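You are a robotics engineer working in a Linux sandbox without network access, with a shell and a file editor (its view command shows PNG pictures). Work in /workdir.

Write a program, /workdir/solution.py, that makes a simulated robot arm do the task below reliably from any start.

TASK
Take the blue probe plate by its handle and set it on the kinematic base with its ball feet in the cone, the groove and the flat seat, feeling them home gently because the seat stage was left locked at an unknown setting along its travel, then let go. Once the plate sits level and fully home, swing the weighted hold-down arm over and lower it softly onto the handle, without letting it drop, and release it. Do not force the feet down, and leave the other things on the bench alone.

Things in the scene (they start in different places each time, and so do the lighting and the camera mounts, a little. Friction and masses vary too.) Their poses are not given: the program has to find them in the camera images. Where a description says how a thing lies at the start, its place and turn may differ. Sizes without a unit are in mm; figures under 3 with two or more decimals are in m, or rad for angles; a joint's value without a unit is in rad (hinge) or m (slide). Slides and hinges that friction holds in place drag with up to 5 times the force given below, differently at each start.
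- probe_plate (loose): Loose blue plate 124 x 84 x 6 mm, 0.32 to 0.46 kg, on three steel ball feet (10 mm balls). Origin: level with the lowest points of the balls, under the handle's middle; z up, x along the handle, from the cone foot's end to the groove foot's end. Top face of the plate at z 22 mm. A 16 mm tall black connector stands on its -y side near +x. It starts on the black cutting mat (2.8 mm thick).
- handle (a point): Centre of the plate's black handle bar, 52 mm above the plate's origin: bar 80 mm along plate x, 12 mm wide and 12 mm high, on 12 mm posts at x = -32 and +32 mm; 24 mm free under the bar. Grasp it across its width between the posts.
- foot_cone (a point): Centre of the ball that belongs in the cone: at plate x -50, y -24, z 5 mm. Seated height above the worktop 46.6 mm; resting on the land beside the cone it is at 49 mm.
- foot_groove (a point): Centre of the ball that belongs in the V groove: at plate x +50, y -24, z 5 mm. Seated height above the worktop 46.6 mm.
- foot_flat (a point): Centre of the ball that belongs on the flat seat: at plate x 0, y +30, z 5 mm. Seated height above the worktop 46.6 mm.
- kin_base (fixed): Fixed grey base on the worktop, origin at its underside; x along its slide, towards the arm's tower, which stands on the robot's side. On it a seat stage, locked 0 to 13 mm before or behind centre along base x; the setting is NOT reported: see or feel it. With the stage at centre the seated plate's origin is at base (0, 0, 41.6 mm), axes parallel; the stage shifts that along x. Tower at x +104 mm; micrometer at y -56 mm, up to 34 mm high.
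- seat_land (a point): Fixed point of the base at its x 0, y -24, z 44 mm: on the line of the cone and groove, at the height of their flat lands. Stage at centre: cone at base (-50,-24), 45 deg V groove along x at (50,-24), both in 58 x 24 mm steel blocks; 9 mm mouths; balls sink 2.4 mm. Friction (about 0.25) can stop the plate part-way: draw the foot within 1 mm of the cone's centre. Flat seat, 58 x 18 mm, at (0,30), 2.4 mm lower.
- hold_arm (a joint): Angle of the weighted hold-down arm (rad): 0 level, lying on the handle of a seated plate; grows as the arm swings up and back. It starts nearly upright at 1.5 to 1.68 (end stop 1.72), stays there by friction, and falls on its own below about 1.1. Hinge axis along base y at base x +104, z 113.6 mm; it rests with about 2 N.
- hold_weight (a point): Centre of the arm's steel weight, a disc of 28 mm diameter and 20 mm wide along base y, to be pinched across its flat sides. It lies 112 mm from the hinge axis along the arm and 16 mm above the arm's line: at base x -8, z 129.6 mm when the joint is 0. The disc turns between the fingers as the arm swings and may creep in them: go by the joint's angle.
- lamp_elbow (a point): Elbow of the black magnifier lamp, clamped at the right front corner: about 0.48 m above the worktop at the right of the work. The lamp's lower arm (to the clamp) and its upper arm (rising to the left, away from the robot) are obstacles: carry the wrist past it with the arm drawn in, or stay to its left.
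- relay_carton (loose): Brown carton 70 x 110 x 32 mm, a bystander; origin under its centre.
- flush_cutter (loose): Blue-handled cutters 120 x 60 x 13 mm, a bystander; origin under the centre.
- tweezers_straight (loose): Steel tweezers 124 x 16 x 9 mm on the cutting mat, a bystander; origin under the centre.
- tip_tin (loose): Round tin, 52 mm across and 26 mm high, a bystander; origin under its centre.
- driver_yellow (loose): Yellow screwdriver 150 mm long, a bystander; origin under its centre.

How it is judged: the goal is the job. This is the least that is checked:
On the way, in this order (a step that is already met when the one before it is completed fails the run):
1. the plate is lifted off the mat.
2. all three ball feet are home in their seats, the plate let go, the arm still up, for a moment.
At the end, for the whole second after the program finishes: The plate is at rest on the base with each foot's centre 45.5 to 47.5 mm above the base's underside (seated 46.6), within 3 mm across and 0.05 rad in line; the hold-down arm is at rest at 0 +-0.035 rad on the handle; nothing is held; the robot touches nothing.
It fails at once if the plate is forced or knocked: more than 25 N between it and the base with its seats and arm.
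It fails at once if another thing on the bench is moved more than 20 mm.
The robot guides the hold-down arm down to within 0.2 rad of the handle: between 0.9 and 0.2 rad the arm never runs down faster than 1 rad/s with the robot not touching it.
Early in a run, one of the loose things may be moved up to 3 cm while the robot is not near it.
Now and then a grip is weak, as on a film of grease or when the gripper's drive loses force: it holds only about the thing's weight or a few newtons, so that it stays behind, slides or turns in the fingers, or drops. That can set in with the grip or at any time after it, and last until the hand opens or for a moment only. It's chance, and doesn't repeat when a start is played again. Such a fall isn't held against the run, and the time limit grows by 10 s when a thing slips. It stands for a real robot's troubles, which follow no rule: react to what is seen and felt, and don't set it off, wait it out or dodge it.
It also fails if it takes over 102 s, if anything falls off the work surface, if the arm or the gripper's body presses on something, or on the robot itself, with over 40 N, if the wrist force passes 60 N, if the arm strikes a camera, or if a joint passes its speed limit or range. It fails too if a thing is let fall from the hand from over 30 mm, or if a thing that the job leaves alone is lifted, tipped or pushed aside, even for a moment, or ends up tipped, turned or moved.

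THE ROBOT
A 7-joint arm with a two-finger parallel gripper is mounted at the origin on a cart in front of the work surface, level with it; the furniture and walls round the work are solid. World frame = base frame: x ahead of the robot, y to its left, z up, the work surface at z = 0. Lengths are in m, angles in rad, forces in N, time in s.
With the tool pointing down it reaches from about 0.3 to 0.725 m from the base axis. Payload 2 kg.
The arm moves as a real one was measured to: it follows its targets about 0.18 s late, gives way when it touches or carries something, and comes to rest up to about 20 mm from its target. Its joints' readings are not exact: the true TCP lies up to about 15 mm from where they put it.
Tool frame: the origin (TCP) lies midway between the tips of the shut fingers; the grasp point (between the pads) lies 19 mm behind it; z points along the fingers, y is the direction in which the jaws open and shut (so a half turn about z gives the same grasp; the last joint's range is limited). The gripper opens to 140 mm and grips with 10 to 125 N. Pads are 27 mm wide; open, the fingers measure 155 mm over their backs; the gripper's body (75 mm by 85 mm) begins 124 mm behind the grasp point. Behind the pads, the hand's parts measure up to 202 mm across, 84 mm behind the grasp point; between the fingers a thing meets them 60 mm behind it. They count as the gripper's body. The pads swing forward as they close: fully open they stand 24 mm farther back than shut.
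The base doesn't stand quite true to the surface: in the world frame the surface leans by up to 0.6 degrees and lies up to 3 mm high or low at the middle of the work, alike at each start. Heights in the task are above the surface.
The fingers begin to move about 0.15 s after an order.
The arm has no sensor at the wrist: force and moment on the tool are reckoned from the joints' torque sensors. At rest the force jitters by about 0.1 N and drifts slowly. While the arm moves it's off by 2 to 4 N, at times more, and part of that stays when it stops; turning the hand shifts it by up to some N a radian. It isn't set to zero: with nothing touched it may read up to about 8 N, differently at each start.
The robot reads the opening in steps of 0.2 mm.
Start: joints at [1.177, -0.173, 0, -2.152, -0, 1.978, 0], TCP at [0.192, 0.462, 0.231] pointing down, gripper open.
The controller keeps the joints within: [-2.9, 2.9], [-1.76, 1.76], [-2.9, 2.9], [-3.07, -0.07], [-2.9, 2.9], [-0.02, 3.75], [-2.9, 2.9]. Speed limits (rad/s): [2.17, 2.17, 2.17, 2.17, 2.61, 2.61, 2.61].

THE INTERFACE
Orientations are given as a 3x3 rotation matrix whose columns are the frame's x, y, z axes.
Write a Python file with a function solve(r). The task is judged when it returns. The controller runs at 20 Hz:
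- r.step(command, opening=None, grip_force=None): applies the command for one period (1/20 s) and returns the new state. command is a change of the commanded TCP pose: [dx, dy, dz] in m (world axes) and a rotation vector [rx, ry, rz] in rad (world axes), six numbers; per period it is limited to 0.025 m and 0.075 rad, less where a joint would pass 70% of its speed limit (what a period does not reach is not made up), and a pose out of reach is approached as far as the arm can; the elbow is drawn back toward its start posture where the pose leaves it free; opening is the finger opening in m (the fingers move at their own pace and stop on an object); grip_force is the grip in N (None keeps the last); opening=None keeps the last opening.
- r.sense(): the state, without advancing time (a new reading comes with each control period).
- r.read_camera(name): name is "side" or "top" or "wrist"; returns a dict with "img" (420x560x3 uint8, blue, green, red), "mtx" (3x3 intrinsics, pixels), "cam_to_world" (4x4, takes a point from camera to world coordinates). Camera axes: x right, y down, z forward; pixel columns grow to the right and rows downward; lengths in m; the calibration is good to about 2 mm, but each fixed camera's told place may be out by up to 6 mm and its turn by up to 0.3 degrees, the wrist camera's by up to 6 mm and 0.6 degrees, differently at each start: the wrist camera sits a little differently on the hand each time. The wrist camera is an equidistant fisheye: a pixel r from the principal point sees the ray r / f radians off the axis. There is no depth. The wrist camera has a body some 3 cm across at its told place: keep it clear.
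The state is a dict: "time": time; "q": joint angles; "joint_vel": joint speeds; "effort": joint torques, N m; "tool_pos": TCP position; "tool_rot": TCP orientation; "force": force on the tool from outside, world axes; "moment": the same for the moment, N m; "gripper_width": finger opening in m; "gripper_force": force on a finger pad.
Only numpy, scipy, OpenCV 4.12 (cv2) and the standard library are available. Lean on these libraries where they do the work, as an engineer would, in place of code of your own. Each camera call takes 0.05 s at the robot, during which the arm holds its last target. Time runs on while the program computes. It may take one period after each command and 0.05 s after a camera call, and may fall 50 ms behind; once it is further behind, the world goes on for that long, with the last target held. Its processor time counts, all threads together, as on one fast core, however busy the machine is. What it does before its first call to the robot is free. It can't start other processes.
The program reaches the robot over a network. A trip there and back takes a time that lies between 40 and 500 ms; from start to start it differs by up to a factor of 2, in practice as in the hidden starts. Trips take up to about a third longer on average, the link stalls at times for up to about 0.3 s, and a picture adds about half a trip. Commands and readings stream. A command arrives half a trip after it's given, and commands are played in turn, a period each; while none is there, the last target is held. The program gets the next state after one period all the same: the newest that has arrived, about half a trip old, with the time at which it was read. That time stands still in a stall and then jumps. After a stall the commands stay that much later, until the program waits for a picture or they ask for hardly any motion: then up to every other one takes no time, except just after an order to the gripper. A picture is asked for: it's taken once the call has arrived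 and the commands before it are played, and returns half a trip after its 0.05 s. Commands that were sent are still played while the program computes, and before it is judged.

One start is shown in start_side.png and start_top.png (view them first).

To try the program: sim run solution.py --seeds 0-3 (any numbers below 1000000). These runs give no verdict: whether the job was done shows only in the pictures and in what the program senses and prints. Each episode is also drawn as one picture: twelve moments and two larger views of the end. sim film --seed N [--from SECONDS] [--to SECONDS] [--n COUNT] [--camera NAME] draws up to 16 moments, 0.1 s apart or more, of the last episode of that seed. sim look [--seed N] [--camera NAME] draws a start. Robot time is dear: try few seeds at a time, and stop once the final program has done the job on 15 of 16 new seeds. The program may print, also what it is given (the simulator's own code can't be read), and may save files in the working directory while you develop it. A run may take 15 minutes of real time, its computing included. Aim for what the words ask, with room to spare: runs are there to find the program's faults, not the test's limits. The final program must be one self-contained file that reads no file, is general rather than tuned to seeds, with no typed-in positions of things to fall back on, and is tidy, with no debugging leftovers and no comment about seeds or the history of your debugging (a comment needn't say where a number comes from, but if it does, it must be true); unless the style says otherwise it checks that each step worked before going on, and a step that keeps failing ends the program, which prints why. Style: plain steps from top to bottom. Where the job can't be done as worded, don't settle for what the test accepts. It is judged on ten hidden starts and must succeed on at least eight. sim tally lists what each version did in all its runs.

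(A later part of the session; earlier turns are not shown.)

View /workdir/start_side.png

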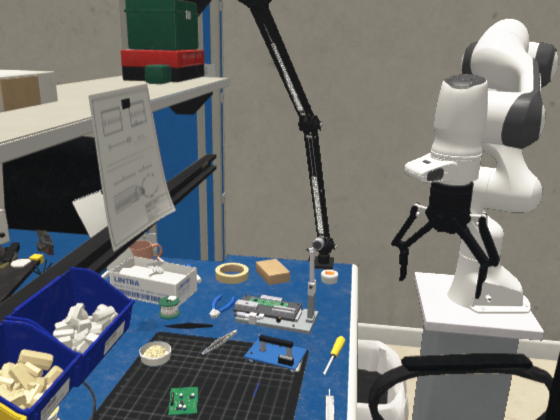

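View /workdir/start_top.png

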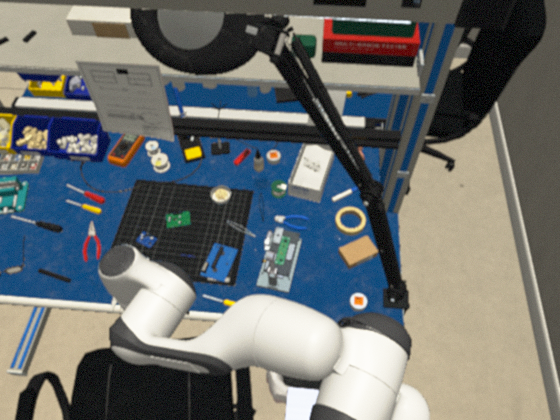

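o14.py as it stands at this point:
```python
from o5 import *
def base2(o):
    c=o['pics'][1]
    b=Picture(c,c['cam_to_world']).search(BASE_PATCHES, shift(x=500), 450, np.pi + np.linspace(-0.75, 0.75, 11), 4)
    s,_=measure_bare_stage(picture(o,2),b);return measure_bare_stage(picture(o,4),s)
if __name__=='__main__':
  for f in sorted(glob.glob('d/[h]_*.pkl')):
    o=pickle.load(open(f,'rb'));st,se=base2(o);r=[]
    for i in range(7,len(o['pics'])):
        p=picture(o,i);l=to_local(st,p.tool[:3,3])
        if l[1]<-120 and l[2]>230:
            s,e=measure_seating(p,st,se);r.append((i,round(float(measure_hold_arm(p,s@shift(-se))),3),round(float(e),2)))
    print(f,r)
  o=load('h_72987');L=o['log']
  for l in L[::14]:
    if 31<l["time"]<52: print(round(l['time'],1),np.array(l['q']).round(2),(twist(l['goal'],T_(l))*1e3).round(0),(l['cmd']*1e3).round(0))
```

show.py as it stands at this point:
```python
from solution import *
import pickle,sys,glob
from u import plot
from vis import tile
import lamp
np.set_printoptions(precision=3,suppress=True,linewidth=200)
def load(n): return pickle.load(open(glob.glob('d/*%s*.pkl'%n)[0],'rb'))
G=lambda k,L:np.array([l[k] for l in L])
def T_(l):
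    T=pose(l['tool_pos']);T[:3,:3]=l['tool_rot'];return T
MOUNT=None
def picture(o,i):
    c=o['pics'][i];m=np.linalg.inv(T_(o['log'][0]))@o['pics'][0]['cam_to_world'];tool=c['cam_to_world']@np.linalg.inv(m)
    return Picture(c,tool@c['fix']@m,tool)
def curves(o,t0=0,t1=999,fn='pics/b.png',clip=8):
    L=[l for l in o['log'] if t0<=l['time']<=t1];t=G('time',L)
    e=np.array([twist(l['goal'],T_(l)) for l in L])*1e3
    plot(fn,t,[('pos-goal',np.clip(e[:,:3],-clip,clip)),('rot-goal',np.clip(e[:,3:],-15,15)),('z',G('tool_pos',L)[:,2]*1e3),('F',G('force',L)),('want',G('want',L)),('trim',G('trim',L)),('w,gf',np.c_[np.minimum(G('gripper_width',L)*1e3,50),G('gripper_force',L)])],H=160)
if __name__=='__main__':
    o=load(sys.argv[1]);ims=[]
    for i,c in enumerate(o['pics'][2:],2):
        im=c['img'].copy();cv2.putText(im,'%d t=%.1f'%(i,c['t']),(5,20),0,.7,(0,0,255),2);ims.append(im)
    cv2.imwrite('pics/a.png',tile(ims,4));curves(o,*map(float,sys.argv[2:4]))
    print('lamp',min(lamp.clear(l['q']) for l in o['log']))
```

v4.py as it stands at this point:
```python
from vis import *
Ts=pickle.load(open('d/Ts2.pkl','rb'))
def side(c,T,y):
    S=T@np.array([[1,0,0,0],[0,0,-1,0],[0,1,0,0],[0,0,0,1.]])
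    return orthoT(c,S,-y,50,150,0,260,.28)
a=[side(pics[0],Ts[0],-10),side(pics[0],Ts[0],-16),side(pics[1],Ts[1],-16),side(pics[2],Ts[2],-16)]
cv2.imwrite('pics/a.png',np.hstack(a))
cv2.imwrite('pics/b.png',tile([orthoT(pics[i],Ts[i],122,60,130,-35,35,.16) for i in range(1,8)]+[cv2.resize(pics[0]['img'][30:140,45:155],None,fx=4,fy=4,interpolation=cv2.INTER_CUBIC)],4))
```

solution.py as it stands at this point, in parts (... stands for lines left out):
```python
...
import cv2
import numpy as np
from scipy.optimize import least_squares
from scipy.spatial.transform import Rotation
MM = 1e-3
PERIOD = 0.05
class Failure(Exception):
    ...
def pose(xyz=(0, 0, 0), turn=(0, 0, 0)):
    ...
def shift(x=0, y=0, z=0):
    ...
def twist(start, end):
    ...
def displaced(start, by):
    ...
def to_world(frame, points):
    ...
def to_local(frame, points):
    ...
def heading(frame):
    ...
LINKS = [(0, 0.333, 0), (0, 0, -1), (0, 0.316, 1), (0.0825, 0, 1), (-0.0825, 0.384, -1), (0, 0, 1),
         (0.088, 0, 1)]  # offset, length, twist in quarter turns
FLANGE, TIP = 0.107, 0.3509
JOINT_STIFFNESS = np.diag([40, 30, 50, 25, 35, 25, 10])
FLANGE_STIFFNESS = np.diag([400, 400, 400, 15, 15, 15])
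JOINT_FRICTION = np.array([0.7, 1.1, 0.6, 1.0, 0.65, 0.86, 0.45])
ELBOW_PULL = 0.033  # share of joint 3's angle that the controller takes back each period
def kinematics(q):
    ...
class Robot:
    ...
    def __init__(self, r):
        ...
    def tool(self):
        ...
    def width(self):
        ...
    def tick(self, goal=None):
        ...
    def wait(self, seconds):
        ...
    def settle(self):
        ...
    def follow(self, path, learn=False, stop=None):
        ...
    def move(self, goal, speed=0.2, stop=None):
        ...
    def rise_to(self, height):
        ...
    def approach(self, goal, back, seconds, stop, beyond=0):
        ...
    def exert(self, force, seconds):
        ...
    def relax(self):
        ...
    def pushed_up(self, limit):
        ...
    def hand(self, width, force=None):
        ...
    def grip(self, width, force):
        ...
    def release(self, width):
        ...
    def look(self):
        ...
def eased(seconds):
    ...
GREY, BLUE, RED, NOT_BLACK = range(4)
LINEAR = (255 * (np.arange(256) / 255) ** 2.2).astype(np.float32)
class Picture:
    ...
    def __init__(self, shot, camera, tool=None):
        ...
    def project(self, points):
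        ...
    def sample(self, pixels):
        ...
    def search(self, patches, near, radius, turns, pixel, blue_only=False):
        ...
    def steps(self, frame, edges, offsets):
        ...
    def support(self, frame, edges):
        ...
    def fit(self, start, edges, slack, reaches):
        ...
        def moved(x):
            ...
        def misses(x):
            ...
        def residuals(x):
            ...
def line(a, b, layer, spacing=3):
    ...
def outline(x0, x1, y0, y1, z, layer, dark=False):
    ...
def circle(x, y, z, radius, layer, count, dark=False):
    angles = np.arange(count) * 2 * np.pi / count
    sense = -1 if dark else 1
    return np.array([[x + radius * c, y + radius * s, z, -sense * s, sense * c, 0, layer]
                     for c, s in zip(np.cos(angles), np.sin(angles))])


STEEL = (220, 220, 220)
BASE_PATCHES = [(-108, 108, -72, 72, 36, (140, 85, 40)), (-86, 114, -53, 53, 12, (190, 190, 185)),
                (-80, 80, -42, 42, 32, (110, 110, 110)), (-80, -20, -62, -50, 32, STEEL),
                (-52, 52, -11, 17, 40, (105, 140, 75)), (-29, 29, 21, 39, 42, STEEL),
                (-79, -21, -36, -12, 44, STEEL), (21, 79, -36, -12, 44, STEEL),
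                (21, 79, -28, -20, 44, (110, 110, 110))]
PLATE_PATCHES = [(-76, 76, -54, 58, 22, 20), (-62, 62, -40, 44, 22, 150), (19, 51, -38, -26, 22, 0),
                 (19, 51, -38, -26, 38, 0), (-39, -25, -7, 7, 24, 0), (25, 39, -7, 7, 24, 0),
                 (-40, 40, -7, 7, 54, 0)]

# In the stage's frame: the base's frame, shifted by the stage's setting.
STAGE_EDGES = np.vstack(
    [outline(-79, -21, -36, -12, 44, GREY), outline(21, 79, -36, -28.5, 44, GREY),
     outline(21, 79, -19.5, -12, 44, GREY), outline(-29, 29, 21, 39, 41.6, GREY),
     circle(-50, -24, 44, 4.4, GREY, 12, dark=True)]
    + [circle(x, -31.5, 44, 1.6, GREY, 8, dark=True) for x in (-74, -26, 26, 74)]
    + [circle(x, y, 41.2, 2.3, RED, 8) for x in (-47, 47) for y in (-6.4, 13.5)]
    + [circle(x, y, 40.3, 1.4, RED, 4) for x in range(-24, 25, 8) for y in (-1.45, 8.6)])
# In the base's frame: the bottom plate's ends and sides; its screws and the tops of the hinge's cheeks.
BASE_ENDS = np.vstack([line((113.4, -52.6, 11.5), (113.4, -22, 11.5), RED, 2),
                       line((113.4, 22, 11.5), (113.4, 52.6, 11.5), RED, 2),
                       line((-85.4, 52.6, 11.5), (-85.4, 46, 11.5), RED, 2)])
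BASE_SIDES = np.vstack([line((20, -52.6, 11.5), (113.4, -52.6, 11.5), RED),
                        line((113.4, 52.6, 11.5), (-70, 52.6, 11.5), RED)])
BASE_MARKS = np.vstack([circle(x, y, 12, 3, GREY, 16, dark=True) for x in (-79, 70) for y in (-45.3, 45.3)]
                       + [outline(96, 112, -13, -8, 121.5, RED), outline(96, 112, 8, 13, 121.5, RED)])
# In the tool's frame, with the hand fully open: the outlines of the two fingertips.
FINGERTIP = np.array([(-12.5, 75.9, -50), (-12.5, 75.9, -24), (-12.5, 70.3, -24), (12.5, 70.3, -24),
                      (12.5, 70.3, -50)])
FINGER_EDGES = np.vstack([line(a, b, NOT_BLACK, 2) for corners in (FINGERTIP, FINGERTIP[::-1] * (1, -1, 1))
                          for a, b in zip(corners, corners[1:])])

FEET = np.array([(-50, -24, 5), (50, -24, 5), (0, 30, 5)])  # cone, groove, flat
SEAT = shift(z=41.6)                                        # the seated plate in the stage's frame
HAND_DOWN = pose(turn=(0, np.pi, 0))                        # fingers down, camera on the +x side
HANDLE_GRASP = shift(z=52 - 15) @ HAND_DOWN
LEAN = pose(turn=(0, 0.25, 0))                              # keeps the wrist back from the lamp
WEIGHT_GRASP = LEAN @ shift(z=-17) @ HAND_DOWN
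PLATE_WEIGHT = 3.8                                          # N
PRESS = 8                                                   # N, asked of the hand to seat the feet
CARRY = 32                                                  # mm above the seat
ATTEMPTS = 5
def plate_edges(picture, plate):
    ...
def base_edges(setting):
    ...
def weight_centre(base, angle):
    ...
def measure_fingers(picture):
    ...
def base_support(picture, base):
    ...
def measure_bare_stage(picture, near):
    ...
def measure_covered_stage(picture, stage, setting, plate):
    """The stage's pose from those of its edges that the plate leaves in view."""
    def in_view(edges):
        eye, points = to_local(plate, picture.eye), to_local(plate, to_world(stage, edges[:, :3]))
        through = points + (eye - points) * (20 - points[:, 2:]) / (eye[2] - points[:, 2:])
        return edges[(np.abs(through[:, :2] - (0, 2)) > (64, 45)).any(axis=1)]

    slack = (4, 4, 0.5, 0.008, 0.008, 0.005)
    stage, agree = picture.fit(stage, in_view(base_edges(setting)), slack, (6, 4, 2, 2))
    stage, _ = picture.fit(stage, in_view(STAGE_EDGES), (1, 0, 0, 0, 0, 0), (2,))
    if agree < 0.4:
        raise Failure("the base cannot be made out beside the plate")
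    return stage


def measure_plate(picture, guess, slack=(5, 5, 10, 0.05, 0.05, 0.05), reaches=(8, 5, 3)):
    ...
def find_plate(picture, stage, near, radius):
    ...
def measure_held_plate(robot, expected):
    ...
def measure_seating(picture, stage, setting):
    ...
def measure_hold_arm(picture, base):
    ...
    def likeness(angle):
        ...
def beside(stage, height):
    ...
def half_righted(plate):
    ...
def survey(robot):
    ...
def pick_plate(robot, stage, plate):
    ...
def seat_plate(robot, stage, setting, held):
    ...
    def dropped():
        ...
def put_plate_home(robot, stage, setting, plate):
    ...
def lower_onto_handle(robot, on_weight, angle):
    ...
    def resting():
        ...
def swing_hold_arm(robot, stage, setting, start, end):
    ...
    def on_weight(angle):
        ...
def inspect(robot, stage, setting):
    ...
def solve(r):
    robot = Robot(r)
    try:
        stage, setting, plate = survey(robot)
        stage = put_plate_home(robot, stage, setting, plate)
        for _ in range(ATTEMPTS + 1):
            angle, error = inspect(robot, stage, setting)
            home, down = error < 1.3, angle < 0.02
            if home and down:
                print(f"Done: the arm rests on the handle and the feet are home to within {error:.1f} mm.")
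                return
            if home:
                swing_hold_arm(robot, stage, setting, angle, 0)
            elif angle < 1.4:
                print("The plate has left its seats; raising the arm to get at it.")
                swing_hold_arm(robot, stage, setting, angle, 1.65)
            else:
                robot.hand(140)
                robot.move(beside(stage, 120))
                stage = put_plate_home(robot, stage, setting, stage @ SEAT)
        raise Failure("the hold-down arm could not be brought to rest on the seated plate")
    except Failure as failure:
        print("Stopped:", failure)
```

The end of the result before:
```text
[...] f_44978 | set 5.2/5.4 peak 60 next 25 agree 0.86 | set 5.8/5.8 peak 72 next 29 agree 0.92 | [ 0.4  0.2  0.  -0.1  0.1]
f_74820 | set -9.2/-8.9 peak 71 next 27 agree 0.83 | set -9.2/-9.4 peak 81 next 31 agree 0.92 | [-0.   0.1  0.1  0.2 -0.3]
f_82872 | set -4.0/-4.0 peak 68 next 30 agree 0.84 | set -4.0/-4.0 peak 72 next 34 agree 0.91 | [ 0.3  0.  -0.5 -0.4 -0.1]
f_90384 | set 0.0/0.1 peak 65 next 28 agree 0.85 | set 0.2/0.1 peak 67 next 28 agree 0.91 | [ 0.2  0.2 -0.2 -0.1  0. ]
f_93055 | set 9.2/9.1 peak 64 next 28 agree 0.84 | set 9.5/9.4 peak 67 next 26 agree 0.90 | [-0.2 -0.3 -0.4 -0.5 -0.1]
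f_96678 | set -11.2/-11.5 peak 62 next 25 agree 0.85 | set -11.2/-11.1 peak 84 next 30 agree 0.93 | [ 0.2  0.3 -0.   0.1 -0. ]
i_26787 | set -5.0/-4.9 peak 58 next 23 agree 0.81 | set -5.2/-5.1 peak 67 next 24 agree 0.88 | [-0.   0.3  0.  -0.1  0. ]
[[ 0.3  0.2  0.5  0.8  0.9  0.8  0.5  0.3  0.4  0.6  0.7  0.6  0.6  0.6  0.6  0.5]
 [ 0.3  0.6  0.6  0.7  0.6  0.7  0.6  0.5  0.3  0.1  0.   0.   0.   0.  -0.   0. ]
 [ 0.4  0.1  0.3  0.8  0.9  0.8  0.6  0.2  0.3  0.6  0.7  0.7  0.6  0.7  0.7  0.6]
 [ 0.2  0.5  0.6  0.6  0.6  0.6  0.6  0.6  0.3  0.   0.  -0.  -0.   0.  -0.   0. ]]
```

```bash
cd /workdir && python - <<'E'
s=open('solution.py').read()
def rep(a,b,n=1):
    global s
    assert s.count(a)==n,a
    s=s.replace(a,b)
rep('''BASE_MARKS = np.vstack([circle(x, y, 12, 3, GREY, 16, dark=True) for x in (-79, 70) for y in (-45.3, 45.3)]
                       + [outline(96, 112, -13, -8, 121.5, RED), outline(96, 112, 8, 13, 121.5, RED)])
''','''SCREWS = np.vstack([circle(x, y, 12, 3, GREY, 16, dark=True) for x in (-79, 70) for y in (-45.3, 45.3)])
BASE_MARKS = np.vstack([SCREWS[np.abs(SCREWS[:, 1]) > 46],  # the stage hides their inner halves
                        outline(96, 112, -13, -8, 121.5, RED), outline(96, 112, 8, 13, 121.5, RED)])
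''')
rep('''    slack = (4, 4, 0.5, 0.008, 0.008, 0.005)
    stage, agree = picture.fit(stage, in_view(base_edges(setting)), slack, (6, 4, 2, 2))
''','''    edges, slack = in_view(base_edges(setting)), (4, 4, 0.5, 0.008, 0.008, 0.005)
    for axis in np.eye(3)[[1, 0, 1]]:
        stage = max((stage @ shift(*axis * way) for way in range(-12, 13)),
                    key=lambda frame: picture.support(frame, edges).sum())
    stage, agree = picture.fit(stage, in_view(base_edges(setting)), slack, (4, 3, 2, 2))
''')
a=s.index("        stage = put_plate_home(robot, stage, setting, plate)\n        for _")
b=s.index('        raise Failure("the hold-down arm could not')
s=s[:a]+'''        stage = put_plate_home(robot, stage, setting, plate)

        # The view from beside the base is coarser, so it only has to show that the seating stays as it is.
        angle, error = inspect(robot, stage, setting)
        limit = error + 1
        for _ in range(ATTEMPTS):
            if error <= limit:
                swing_hold_arm(robot, stage, setting, angle, 0)
            elif angle < 1.4:
                print("The plate has left its seats; raising the arm to get at it.")
                swing_hold_arm(robot, stage, setting, angle, 1.65)
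            else:
                robot.hand(140)
                robot.move(beside(stage, 120))
                stage = put_plate_home(robot, stage, setting, stage @ SEAT)
            angle, error = inspect(robot, stage, setting)
            if error <= limit and angle < 0.02:
                print(f"Done: the arm is at {angle:.2f} rad and the feet are home to within {error:.1f} mm.")
                return
'''+s[b:]
open('solution.py','w').write(s)
E
cat > o19.py <<'E'
from o14 import *
import time
rng=np.random.default_rng(0);T=[]
for f in sorted(glob.glob('d/[cefghi]_*.pkl')):
    o=pickle.load(open(f,'rb'));st,se=base2(o);r=[]
    for i in range(7,len(o['pics'])):
        p=picture(o,i);l=to_local(st,p.tool[:3,3]);w=o['log'][o['pics'][i]['i']-1]['gripper_width']*1e3
        home=any(re.match(r'\S+ \[%d\] (The plate is home|feet)'%i,x) for x in o['out']) and w>100
        kind='far' if l[1]<-120 and l[2]>230 else 'close' if home else 'weight' if 45<w<55 else 'hover' if 8<w<14 and np.hypot(*l[:2])<20 else None
        if not kind: continue
        res=[]
        for k in range(5):
            s0=st@shift(*(rng.uniform(-1,1,3)*(5,5,1) if k else (0,0,0)))
            t=time.process_time()
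            try:
                if kind in('far','close'): s,e=measure_seating(p,s0,se)
                elif kind=='weight': s,e=measure_covered_stage(p,s0,se,s0@SEAT),0
                else: s,e=measure_covered_stage(p,s0,se,p.tool@np.linalg.inv(HANDLE_GRASP)),0
            except Failure: s,e=s0,99
            T.append(time.process_time()-t);res.append([*to_local(st,s[:3,3]),e])
            if k==0: a=measure_hold_arm(p,s@shift(-se)) if kind=='far' else np.nan
        res=np.array(res)
        r.append('%s%d e %.2f max %.2f d(%.1f %.1f) spread %.1f'%(kind,i,res[0,3],res[:,3].max(),*res[0,:2],np.ptp(res[:,:2],axis=0).max())+(' a %.3f'%a if kind=='far' else ''))
    print(f[2:9],*r,sep='\n    ')
print(np.mean(T))
E
python o19.py
```

```text
c_04180
    hover7 e 0.00 max 0.00 d(-0.5 -0.0) spread 0.1
    close8 e 0.19 max 0.23 d(-0.4 0.1) spread 0.2
    hover10 e 0.00 max 0.00 d(-0.6 0.0) spread 0.2
    hover11 e 0.00 max 0.00 d(-0.6 -0.0) spread 0.1
    close12 e 0.23 max 0.27 d(-0.4 0.1) spread 0.2
    hover14 e 0.00 max 0.00 d(-0.5 0.0) spread 0.1
    hover15 e 0.00 max 0.00 d(-0.7 -0.0) spread 0.1
    close16 e 0.22 max 0.25 d(-0.4 0.1) spread 0.2
    hover18 e 0.00 max 0.00 d(-0.4 0.1) spread 0.1
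    hover19 e 0.00 max 0.00 d(-0.5 0.1) spread 0.2
    close20 e 0.18 max 0.22 d(-0.4 0.1) spread 0.3
c_42221
    hover7 e 0.00 max 0.00 d(-0.2 -0.4) spread 0.1
    close8 e 0.11 max 0.11 d(-0.2 -0.3) spread 0.2
    hover10 e 0.00 max 0.00 d(-0.5 -0.3) spread 0.1
    hover11 e 0.00 max 0.00 d(-0.4 -0.2) spread 0.1
    close12 e 0.08 max 0.08 d(-0.3 -0.2) spread 0.1
    far13 e 0.26 max 0.27 d(4.0 -1.4) spread 0.3 a 1.560
    weight14 e 0.00 max 0.00 d(-1.1 -1.7) spread 0.4
    far15 e 0.17 max 0.18 d(4.2 -1.4) spread 0.3 a -0.008
c_72987
    hover7 e 0.00 max 0.00 d(0.0 0.1) spread 0.2
    close8 e 0.12 max 0.24 d(-0.2 0.1) spread 0.1
    far9 e 0.10 max 0.13 d(4.5 -1.4) spread 0.3 a 1.616
    weight10 e 0.00 max 0.00 d(-0.7 -2.7) spread 0.7
    far11 e 0.40 max 0.40 d(4.7 -1.4) spread 0.3 a -0.000
c_85255
    hover7 e 0.00 max 0.00 d(-0.3 -0.1) spread 0.1
    close8 e 0.28 max 0.32 d(-0.1 0.1) spread 0.2
    far9 e 0.16 max 0.17 d(2.8 -0.2) spread 0.2 a 1.568
    weight10 e 0.00 max 0.00 d(-2.3 -0.9) spread 0.7
    far11 e 0.26 max 0.30 d(2.8 -0.2) spread 0.2 a -0.000
e_04180
    hover7 e 0.00 max 0.00 d(-0.5 -0.0) spread 0.1
    close8 e 0.13 max 0.14 d(-0.3 0.1) spread 0.3
    far9 e 0.14 max 0.16 d(2.3 -0.8) spread 0.3 a 1.568
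    weight10 e 0.00 max 0.00 d(-0.4 -1.9) spread 0.6
    far11 e 0.31 max 0.37 d(2.4 -0.9) spread 0.3 a 0.096
e_72987
    hover13 e 0.00 max 0.00 d(-0.0 -0.1) spread 0.1
    close14 e 0.23 max 0.39 d(-0.0 0.2) spread 0.1
    far15 e 0.16 max 0.18 d(4.7 -1.3) spread 0.2 a 1.616
    weight16 e 0.00 max 0.00 d(-0.6 -2.5) spread 0.5
    far17 e 0.36 max 0.40 d(4.6 -1.4) spread 0.3 a 0.008
e_85255
    hover7 e 0.00 max 0.00 d(-0.2 -0.2) spread 0.1
    close8 e 0.21 max 0.23 d(-0.1 0.0) spread 0.1
    far9 e 0.16 max 0.19 d(2.7 -0.2) spread 0.4 a 1.568
    weight10 e 0.00 max 0.00 d(-2.2 -0.9) spread 0.1
    far11 e 0.29 max 0.30 d(2.8 -0.3) spread 0.1 a -0.008
f_19268
    hover7 e 0.00 max 0.00 d(-0.1 -0.0) spread 0.1
    close8 e 0.10 max 0.10 d(-0.2 0.2) spread 0.1
    far9 e 0.23 max 0.25 d(1.9 -1.5) spread 0.2 a 1.648
    weight10 e 0.00 max 0.00 d(-1.2 -2.6) spread 0.4
    far11 e 0.28 max 0.28 d(1.9 -1.6) spread 0.3 a -0.000
f_20323
    hover9 e 0.00 max 0.00 d(-0.1 -0.2) spread 0.1
    close10 e 0.23 max 0.27 d(-0.1 0.3) spread 0.1
    far11 e 0.24 max 0.27 d(2.4 -0.5) spread 0.2 a 1.608
    weight12 e 0.00 max 0.00 d(-1.5 -1.5) spread 0.5
    far13 e 0.31 max 0.35 d(2.7 -0.7) spread 0.3 a -0.008
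    weight14 e 0.00 max 0.00 d(-0.9 -3.0) spread 0.2
    far15 e 0.28 max 0.29 d(2.6 -0.6) spread 0.2 a 1.488
    weight16 e 0.00 max 0.00 d(-2.1 -1.7) spread 0.4
    far17 e 0.42 max 0.43 d(2.6 -0.6) spread 0.2 a -0.008
f_44978
    hover7 e 0.00 max 0.00 d(-0.2 0.0) spread 0.2
    close8 e 0.07 max 0.11 d(-0.2 0.1) spread 0.2
    far9 e 0.13 max 0.16 d(4.1 -1.4) spread 0.2 a 1.648
    weight10 e 0.00 max 0.00 d(-0.3 -1.5) spread 0.4
    far11 e 0.25 max 0.28 d(4.2 -1.5) spread 0.3 a 0.008
f_74820
    hover7 e 0.00 max 0.00 d(0.0 0.1) spread 0.1
    close8 e 0.21 max 0.32 d(-0.3 0.1) spread 0.1
    far9 e 0.24 max 0.24 d(3.7 -2.3) spread 0.3 a 1.672
    weight10 e 0.00 max 0.00 d(-1.3 -3.4) spread 0.7
    far11 e 0.45 max 0.46 d(3.7 -2.4) spread 0.3 a 0.008
f_82872
    hover7 e 0.00 max 0.00 d(-0.2 -0.2) spread 0.1
    close8 e 0.09 max 0.12 d(-0.1 0.2) spread 0.2
    far9 e 0.15 max 0.16 d(3.8 -0.1) spread 0.2 a 1.536
    weight10 e 0.00 max 0.00 d(-0.4 -0.9) spread 0.4
    far11 e 0.33 max 0.37 d(4.1 -0.2) spread 0.2 a -0.000
f_90384
    hover7 e 0.00 max 0.00 d(0.1 0.0) spread 0.1
    close8 e 0.10 max 0.10 d(-0.1 0.2) spread 0.2
    far9 e 0.22 max 0.25 d(3.2 -0.0) spread 0.2 a 1.520
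    weight10 e 0.00 max 0.00 d(0.0 -1.3) spread 0.4
    far11 e 0.49 max 0.49 d(3.3 -0.1) spread 0.4 a -0.000
f_93055
    hover12 e 0.00 max 0.00 d(-0.1 0.0) spread 0.1
    close13 e 0.24 max 0.27 d(-0.2 0.2) spread 0.1
    far14 e 0.70 max 0.74 d(3.6 -1.9) spread 0.2 a 1.560
    hover16 e 0.00 max 0.00 d(-0.1 -0.2) spread 0.1
    hover17 e 0.00 max 0.00 d(-0.0 -0.0) spread 0.1
    close18 e 0.13 max 0.20 d(-0.0 0.2) spread 0.2
    far19 e 0.55 max 0.58 d(3.7 -1.9) spread 0.2 a 1.560
    weight20 e 0.00 max 0.00 d(-2.1 -2.2) spread 0.6
    far21 e 0.52 max 0.52 d(3.5 -2.0) spread 0.2 a -0.008
f_96678
    hover7 e 0.00 max 0.00 d(-0.3 -0.2) spread 0.1
    close8 e 0.05 max 0.09 d(-0.2 -0.1) spread 0.2
    far9 e 0.21 max 0.22 d(4.7 -1.9) spread 0.3 a 1.656
    weight10 e 0.00 max 0.00 d(1.2 -2.4) spread 0.3
    far11 e 0.36 max 0.43 d(4.6 -1.9) spread 0.3 a -0.000
g_04180
    hover7 e 0.00 max 0.00 d(-0.4 0.1) spread 0.1
    close8 e 0.14 max 0.18 d(-0.3 0.1) spread 0.1
    far9 e 0.13 max 0.18 d(2.3 -0.9) spread 0.3 a 1.568
    weight10 e 0.00 max 0.00 d(-0.7 -1.9) spread 0.5
    far11 e 0.23 max 0.27 d(2.4 -0.9) spread 0.1 a 0.088
    weight12 e 0.00 max 0.00 d(-1.0 -2.8) spread 0.3
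    far13 e 0.30 max 0.35 d(2.3 -1.0) spread 0.3 a 0.072
    weight14 e 0.00 max 0.00 d(-1.0 -2.8) spread 0.3
    far15 e 0.25 max 0.28 d(2.4 -0.9) spread 0.3 a 0.040
g_72987
    close15 e 0.29 max 0.33 d(-0.3 -0.3) spread 0.1
    far16 e 0.18 max 0.20 d(4.4 -1.4) spread 0.2 a 1.616
    weight17 e 0.00 max 0.00 d(-0.5 -2.7) spread 0.8
    far18 e 0.43 max 0.44 d(4.5 -1.8) spread 0.3 a 0.008
h_04180
    hover7 e 0.00 max 0.00 d(-0.4 0.1) spread 0.1
    close8 e 0.18 max 0.18 d(-0.4 0.1) spread 0.1
    far9 e 0.16 max 0.16 d(2.2 -0.9) spread 0.2 a 1.568
    weight10 e 0.00 max 0.00 d(-0.2 -1.9) spread 0.3
    far11 e 0.22 max 0.23 d(2.4 -1.0) spread 0.2 a 0.088
    weight12 e 0.00 max 0.00 d(-0.9 -2.8) spread 0.1
    far13 e 0.32 max 0.33 d(2.3 -1.0) spread 0.2 a -0.000
h_72987
    hover15 e 0.00 max 0.00 d(0.3 0.3) spread 0.1
    close16 e 0.13 max 0.16 d(0.4 0.7) spread 0.1
    far17 e 0.16 max 0.18 d(4.8 -1.2) spread 0.3 a 1.616
    weight18 e 0.00 max 0.00 d(-0.5 -2.4) spread 0.6
    far19 e 0.41 max 0.41 d(4.5 -1.4) spread 0.2 a -0.000
i_26787
    hover7 e 0.00 max 0.00 d(-0.2 -0.2) spread 0.0
    close8 e 0.13 max 0.14 d(-0.1 -0.0) spread 0.2
    far9 e 0.19 max 0.24 d(5.9 -0.9) spread 0.3 a 1.624
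0.11622605047166677
```

```bash
cd /workdir && ls looks | head -40; sim look --seed 100 --camera top; python -c "
import cv2,glob,os
f=max(glob.glob('/workdir/**/*.png',recursive=True),key=os.path.getmtime);print(f,cv2.imread(f).shape)"; grep -l looks *.py
```

```text
top_10.png
top_11.png
top_12.png
top_13.png
top_14.png
top_15.png
top_16.png
top_17.png
top_2.png
top_3.png
top_4.png
top_5.png
top_6.png
top_7.png
top_8.png
top_9.png
picture: /workdir/pics/look_20.png
/workdir/pics/look_20.png (420, 560, 3)
o1.py
```

```bash
cd /workdir && for s in $(seq 100 139); do f=$(sim look --seed $s --camera top | sed 's/picture: //'); cp $f looks/top_$s.png; done; cat > o20.py <<'E'
from show import *
o=load('i_');c=o['pics'][1];ims=[];R=[]
for s in range(100,140):
    im=cv2.imread('looks/top_%d.png'%s);p=Picture(dict(c,img=im),c['cam_to_world'])
    b=p.search(BASE_PATCHES, shift(x=500), 450, np.pi + np.linspace(-0.75, 0.75, 11), 4)
    R.append([*b[:2,3],(heading(b))%(2*np.pi)-np.pi])
    uv=p.project(to_world(b,[(-86,-53,12),(114,-53,12),(114,53,12),(-86,53,12)]));cv2.polylines(im,[np.int32(uv)],True,(0,0,255))
    t=im[170:400,170:420].copy();cv2.putText(t,str(s),(5,15),0,.5,(0,255,255));ims.append(t)
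R=np.array(R);print(R.min(0),R.max(0));cv2.imwrite('pics/a.png',tile(ims,8))
E
python o20.py
```

View /workdir/pics/a.png

```text
[ 0.487  0.117 -0.3  ] [0.593 0.284 0.3  ]
```

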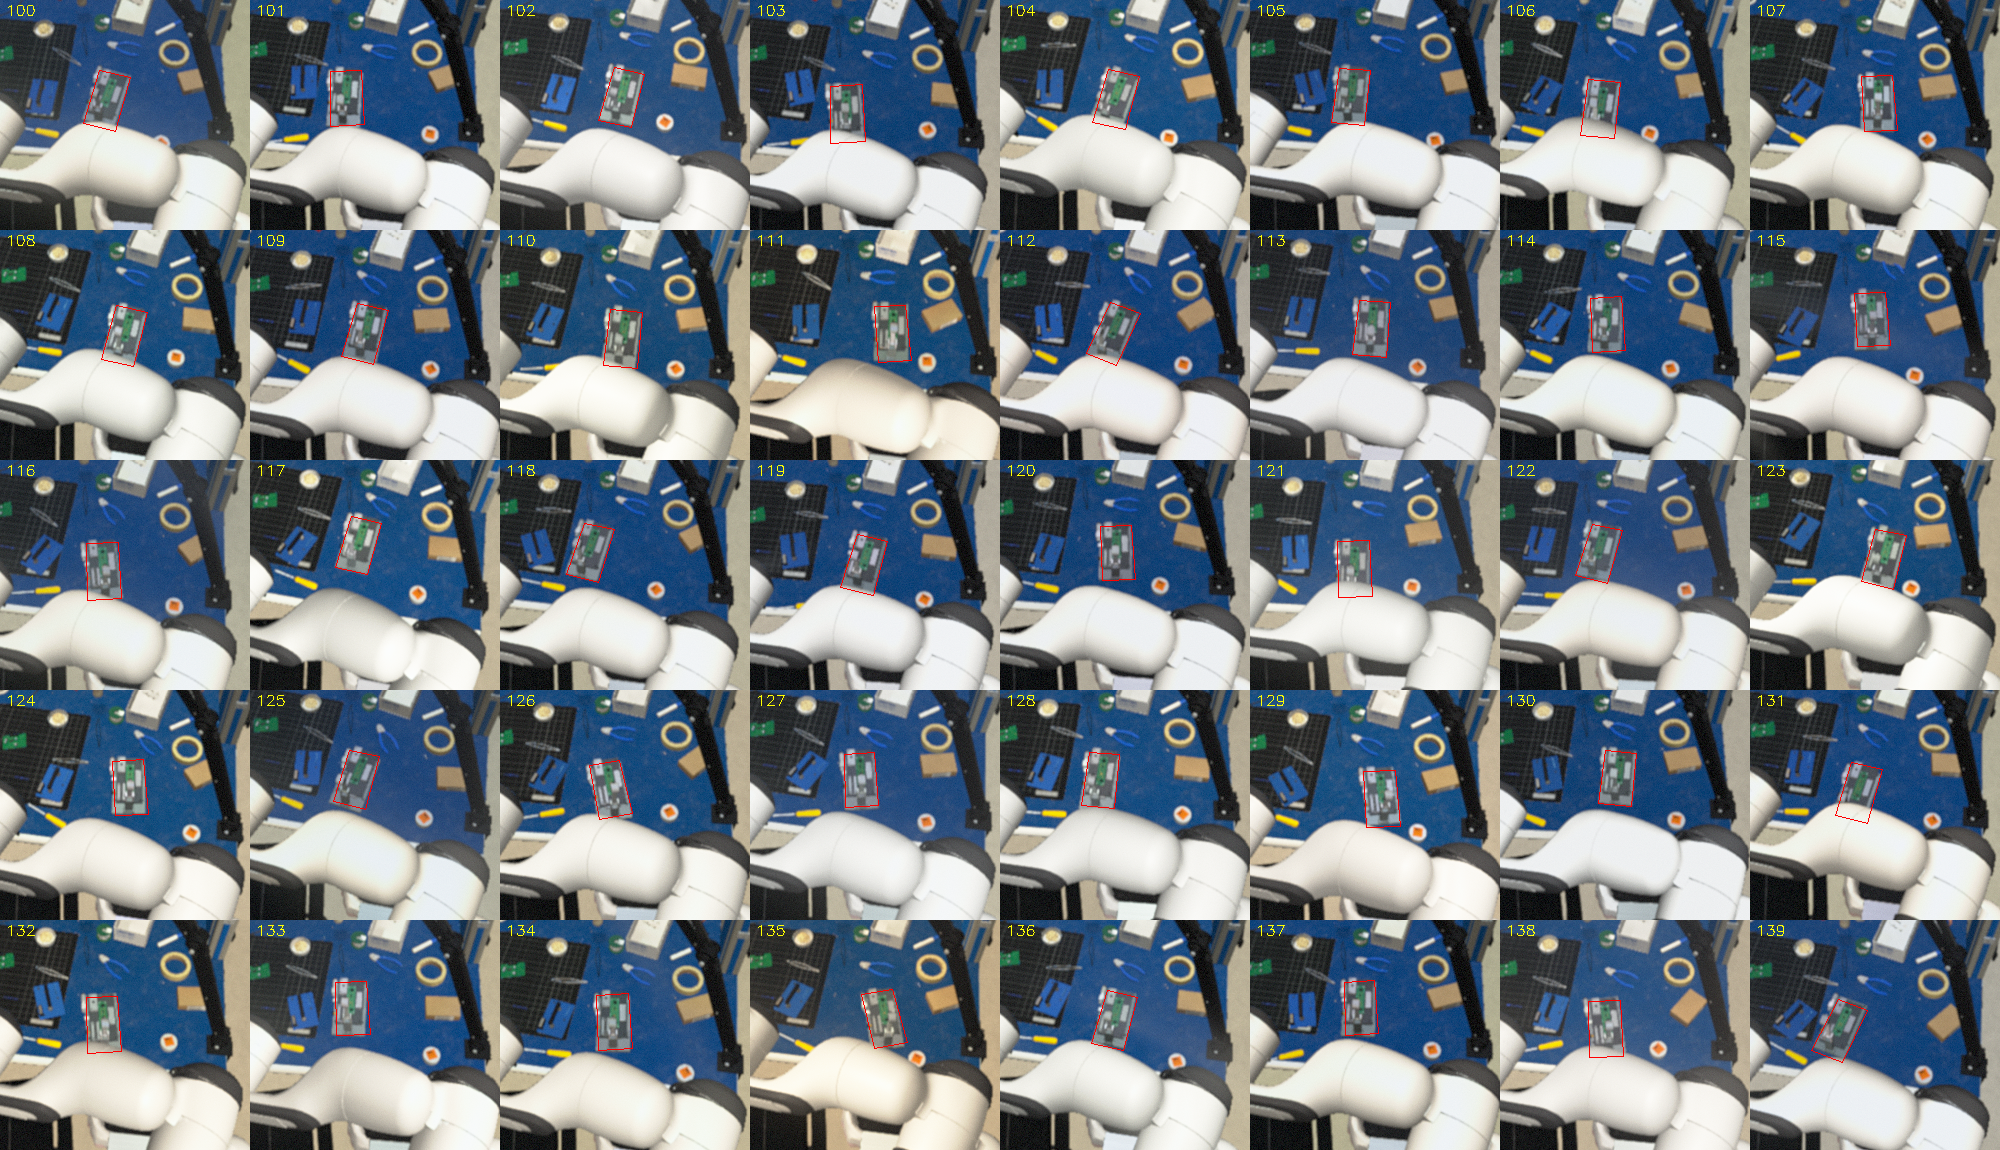

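```bash
cd /workdir && awk 'length>110{print FNR": "length}' solution.py; sim run solution.py --seeds 19,124-131
```

```text
seed 19: ran (53.68 s, 0.28 s of it while the program computed)
  peaks (forces smoothed over 0.04 s; joint_speed as a share of its limit): {'wrist_N': 11.41, 'joint_speed': 0.42}
  printed:
    The plate is home, to within 0.1 mm.
    Done: the arm is at -0.00 rad and the feet are home to within 0.4 mm.
seed 124: ran (54.22 s, 0.14 s of it while the program computed)
  peaks (forces smoothed over 0.04 s; joint_speed as a share of its limit): {'wrist_N': 10.54, 'joint_speed': 0.43}
  printed:
    The plate is home, to within 0.1 mm.
    Done: the arm is at -0.01 rad and the feet are home to within 0.4 mm.
seed 125: ran (54.23 s, 0.18 s of it while the program computed)
  peaks (forces smoothed over 0.04 s; joint_speed as a share of its limit): {'wrist_N': 9.15, 'joint_speed': 0.49}
  printed:
    The plate is home, to within 0.1 mm.
    Done: the arm is at -0.01 rad and the feet are home to within 0.3 mm.
seed 126: ran (52.73 s, 0.39 s of it while the program computed)
  peaks (forces smoothed over 0.04 s; joint_speed as a share of its limit): {'wrist_N': 9.37, 'joint_speed': 0.4}
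  printed:
    The plate is home, to within 0.2 mm.
    Done: the arm is at -0.01 rad and the feet are home to within 0.4 mm.
seed 127: ran (54.03 s, 0.24 s of it while the program computed)
  peaks (forces smoothed over 0.04 s; joint_speed as a share of its limit): {'wrist_N': 10.64, 'joint_speed': 0.43}
  printed:
    The plate is home, to within 0.2 mm.
    Done: the arm is at -0.00 rad and the feet are home to within 0.2 mm.
seed 128: ran (52.33 s, 0.13 s of it while the program computed)
  peaks (forces smoothed over 0.04 s; joint_speed as a share of its limit): {'wrist_N': 13.11, 'joint_speed': 0.48}
  printed:
    The plate is home, to within 0.1 mm.
    Done: the arm is at -0.02 rad and the feet are home to within 0.3 mm.
seed 129: ran (56.45 s, 0.62 s of it while the program computed)
  peaks (forces smoothed over 0.04 s; joint_speed as a share of its limit): {'wrist_N': 10.48, 'joint_speed': 0.37}
  printed:
    The plate is home, to within 0.2 mm.
    Done: the arm is at 0.01 rad and the feet are home to within 0.6 mm.
seed 130: ran (52.99 s, 0.3 s of it while the program computed)
  peaks (forces smoothed over 0.04 s; joint_speed as a share of its limit): {'wrist_N': 8.84, 'joint_speed': 0.43}
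  printed:
    The plate is home, to within 0.2 mm.
    Done: the arm is at -0.01 rad and the feet are home to within 0.2 mm.
seed 131: ran (54.24 s, 0.17 s of it while the program computed)
  peaks (forces smoothed over 0.04 s; joint_speed as a share of its limit): {'wrist_N': 11.06, 'joint_speed': 0.43}
  printed:
    The plate is home, to within 0.1 mm.
    Done: the arm is at -0.00 rad and the feet are home to within 0.4 mm.
seed 19 drawn, picture: /workdir/pics/film_45_19.png
seed 124 drawn, picture: /workdir/pics/film_45_124.png
seed 125 drawn, picture: /workdir/pics/film_45_125.png
seed 126 drawn, picture: /workdir/pics/film_45_126.png
seed 127 drawn, picture: /workdir/pics/film_45_127.png
seed 128 drawn, picture: /workdir/pics/film_45_128.png
seed 129 drawn, picture: /workdir/pics/film_45_129.png
seed 130 drawn, picture: /workdir/pics/film_45_130.png
seed 131 drawn, picture: /workdir/pics/film_45_131.png
9 run
```

```bash
cd /workdir && sim run solution.py --seeds 132-139
```

View /workdir/pics/film_45_129.png

```text
seed 132: ran (52.36 s, 0.27 s of it while the program computed)
  peaks (forces smoothed over 0.04 s; joint_speed as a share of its limit): {'wrist_N': 10.95, 'joint_speed': 0.39}
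  printed:
    The plate is home, to within 0.2 mm.
    Done: the arm is at -0.01 rad and the feet are home to within 0.5 mm.
seed 133: ran (54.34 s, 0.32 s of it while the program computed)
  peaks (forces smoothed over 0.04 s; joint_speed as a share of its limit): {'wrist_N': 10.88, 'joint_speed': 0.51}
  printed:
    The plate is home, to within 0.1 mm.
    Done: the arm is at -0.00 rad and the feet are home to within 0.6 mm.
seed 134: ran (52.95 s, 0.27 s of it while the program computed)
  peaks (forces smoothed over 0.04 s; joint_speed as a share of its limit): {'wrist_N': 8.59, 'joint_speed': 0.44}
  printed:
    The plate is home, to within 0.2 mm.
    Done: the arm is at 0.01 rad and the feet are home to within 0.6 mm.
seed 135: ran (53.13 s, 0.25 s of it while the program computed)
  peaks (forces smoothed over 0.04 s; joint_speed as a share of its limit): {'wrist_N': 11.51, 'joint_speed': 0.37}
  printed:
    The plate is home, to within 0.3 mm.
    Done: the arm is at 0.01 rad and the feet are home to within 0.2 mm.
seed 136: ran (68.38 s, 0.32 s of it while the program computed)
  peaks (forces smoothed over 0.04 s; joint_speed as a share of its limit): {'wrist_N': 11.0, 'joint_speed': 0.41}
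  printed:
    The plate slid in the fingers; setting it down for a new grip.
    The plate is not home yet; taking it again.
    The plate is home, to within 0.0 mm.
    Done: the arm is at -0.01 rad and the feet are home to within 0.3 mm.
seed 137: ran (53.56 s, 0.24 s of it while the program computed)
  peaks (forces smoothed over 0.04 s; joint_speed as a share of its limit): {'wrist_N': 11.7, 'joint_speed': 0.48}
  printed:
    The plate is home, to within 0.2 mm.
    Done: the arm is at -0.00 rad and the feet are home to within 0.3 mm.
seed 138: ran (61.11 s, 0.27 s of it while the program computed)
  peaks (forces smoothed over 0.04 s; joint_speed as a share of its limit): {'wrist_N': 11.03, 'joint_speed': 0.39}
  printed:
    The plate slipped out of the fingers as it was lifted.
    The plate is not home yet; taking it again.
    The plate is home, to within 0.1 mm.
    Done: the arm is at -0.01 rad and the feet are home to within 0.2 mm.
seed 139: ran (54.97 s, 0.33 s of it while the program computed)
  peaks (forces smoothed over 0.04 s; joint_speed as a share of its limit): {'wrist_N': 9.84, 'joint_speed': 0.47}
  printed:
    The plate is home, to within 0.2 mm.
    Done: the arm is at -0.01 rad and the feet are home to within 0.7 mm.
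seed 132 drawn, picture: /workdir/pics/film_53_132.png
seed 133 drawn, picture: /workdir/pics/film_53_133.png
seed 134 drawn, picture: /workdir/pics/film_53_134.png
seed 135 drawn, picture: /workdir/pics/film_53_135.png
seed 136 drawn, picture: /workdir/pics/film_53_136.png
seed 137 drawn, picture: /workdir/pics/film_53_137.png
seed 138 drawn, picture: /workdir/pics/film_53_138.png
seed 139 drawn, picture: /workdir/pics/film_53_139.png
8 run
```

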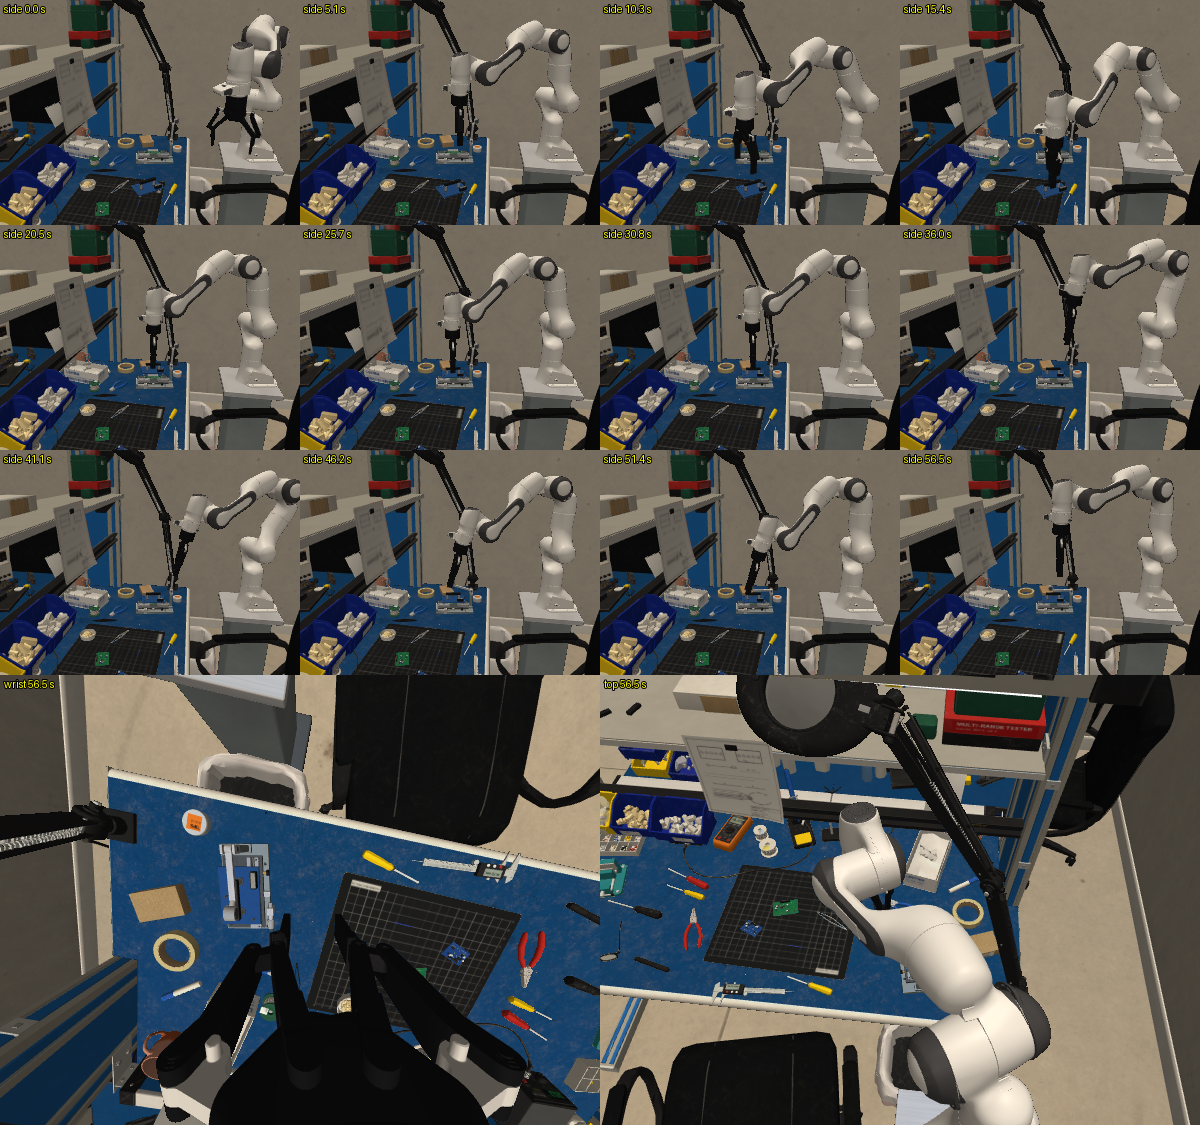

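View /workdir/pics/film_53_136.png

```bash
cd /workdir && sim tally; grep -niE "seed|debug|open\(|pickle|todo|COV\b" solution.py; wc -l solution.py; sed -n '/^def inspect/,$p' solution.py
```

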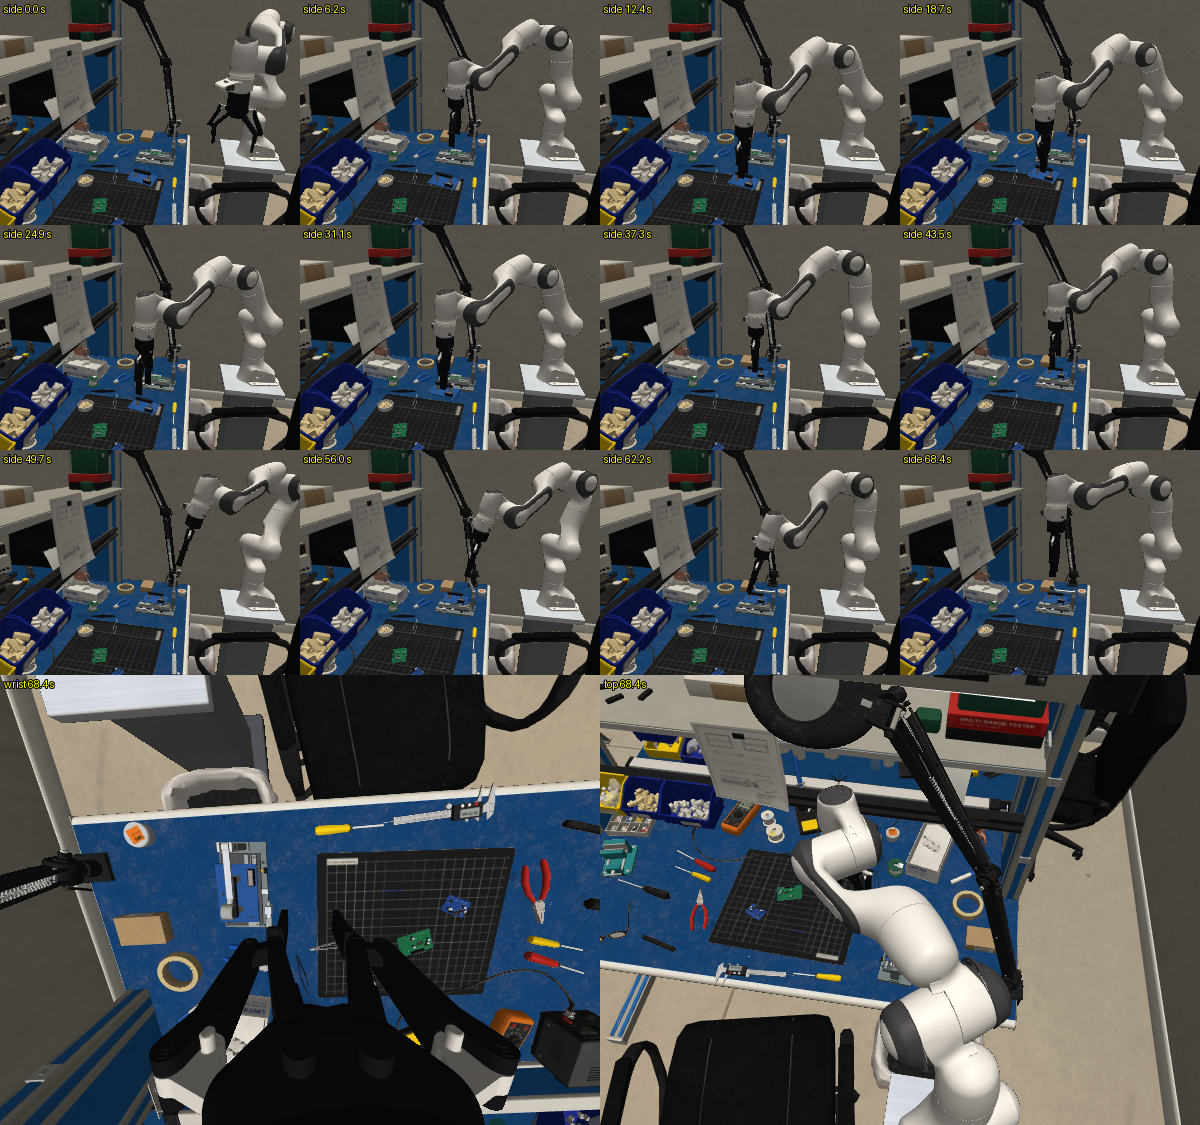

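```text
versions 1-1: 2 runs
version 2, e1.py: 1 runs, on seeds 0; peak wrist force 1 N, highest fall 0 mm, largest shift of a thing to be left alone 0 mm
version 3, t.py: 1 runs, on seeds 0; peak wrist force 12 N, highest fall 0 mm, largest shift of a thing to be left alone 0 mm
version 4, t.py: 1 runs, on seeds 1; peak wrist force 8 N, highest fall 0 mm, largest shift of a thing to be left alone 0 mm
version 5, t.py: 4 runs, on seeds 2-5; peak wrist force 14 N, highest fall 0 mm, largest shift of a thing to be left alone 0 mm
version 6, t.py: 3 runs, on seeds 2-4; peak wrist force 46 N, highest fall 21 mm, largest shift of a thing to be left alone 0 mm
version 7, t.py: 3 runs, on seeds 2-4; peak wrist force 13 N, highest fall 20 mm, largest shift of a thing to be left alone 0 mm
version 8, t.py: 8 runs, on seeds 6-13; peak wrist force 12 N, highest fall 0 mm, largest shift of a thing to be left alone 0 mm
version 9, t.py: 2 runs, on seeds 2,4; peak wrist force 14 N, highest fall 21 mm, largest shift of a thing to be left alone 0 mm
version 10, t.py: 2 runs, on seeds 2,4; peak wrist force 15 N, highest fall 21 mm, largest shift of a thing to be left alone 0 mm
version 11, solution.py: 8 runs, on seeds 14-21; peak wrist force 12 N, highest fall 0 mm, largest shift of a thing to be left alone 0 mm
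version 12, t.py: 1 runs, on seeds 19; peak wrist force 9 N, highest fall 0 mm, largest shift of a thing to be left alone 0 mm
version 13, solution.py as it stands: 17 runs, on seeds 19,124-139; peak wrist force 13 N, highest fall 0 mm, largest shift of a thing to be left alone 0 mm
756 solution.py
def inspect(robot, stage, setting):
    """From beside the base: the hold-down arm's angle, and the seating error in mm."""
    robot.hand(50)
    robot.move(beside(stage, max(to_local(stage, robot.goal[:3, 3])[2], 120)))
    robot.move(beside(stage, 260))
    picture = robot.look()
    seen, error = measure_seating(picture, stage, setting)
    return measure_hold_arm(picture, seen @ shift(-setting)), error


def solve(r):
    robot = Robot(r)
    try:
        stage, setting, plate = survey(robot)
        stage = put_plate_home(robot, stage, setting, plate)

        # The view from beside the base is coarser, so it only has to show that the seating stays as it is.
        angle, error = inspect(robot, stage, setting)
        limit = error + 1
        for _ in range(ATTEMPTS):
            if error <= limit:
                swing_hold_arm(robot, stage, setting, angle, 0)
            elif angle < 1.4:
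                print("The plate has left its seats; raising the arm to get at it.")
                swing_hold_arm(robot, stage, setting, angle, 1.65)
            else:
                robot.hand(140)
                robot.move(beside(stage, 120))
                stage = put_plate_home(robot, stage, setting, stage @ SEAT)
            angle, error = inspect(robot, stage, setting)
            if error <= limit and angle < 0.02:
                print(f"Done: the arm is at {angle:.2f} rad and the feet are home to within {error:.1f} mm.")
                return
        raise Failure("the hold-down arm could not be brought to rest on the seated plate")
    except Failure as failure:
        print("Stopped:", failure)
```

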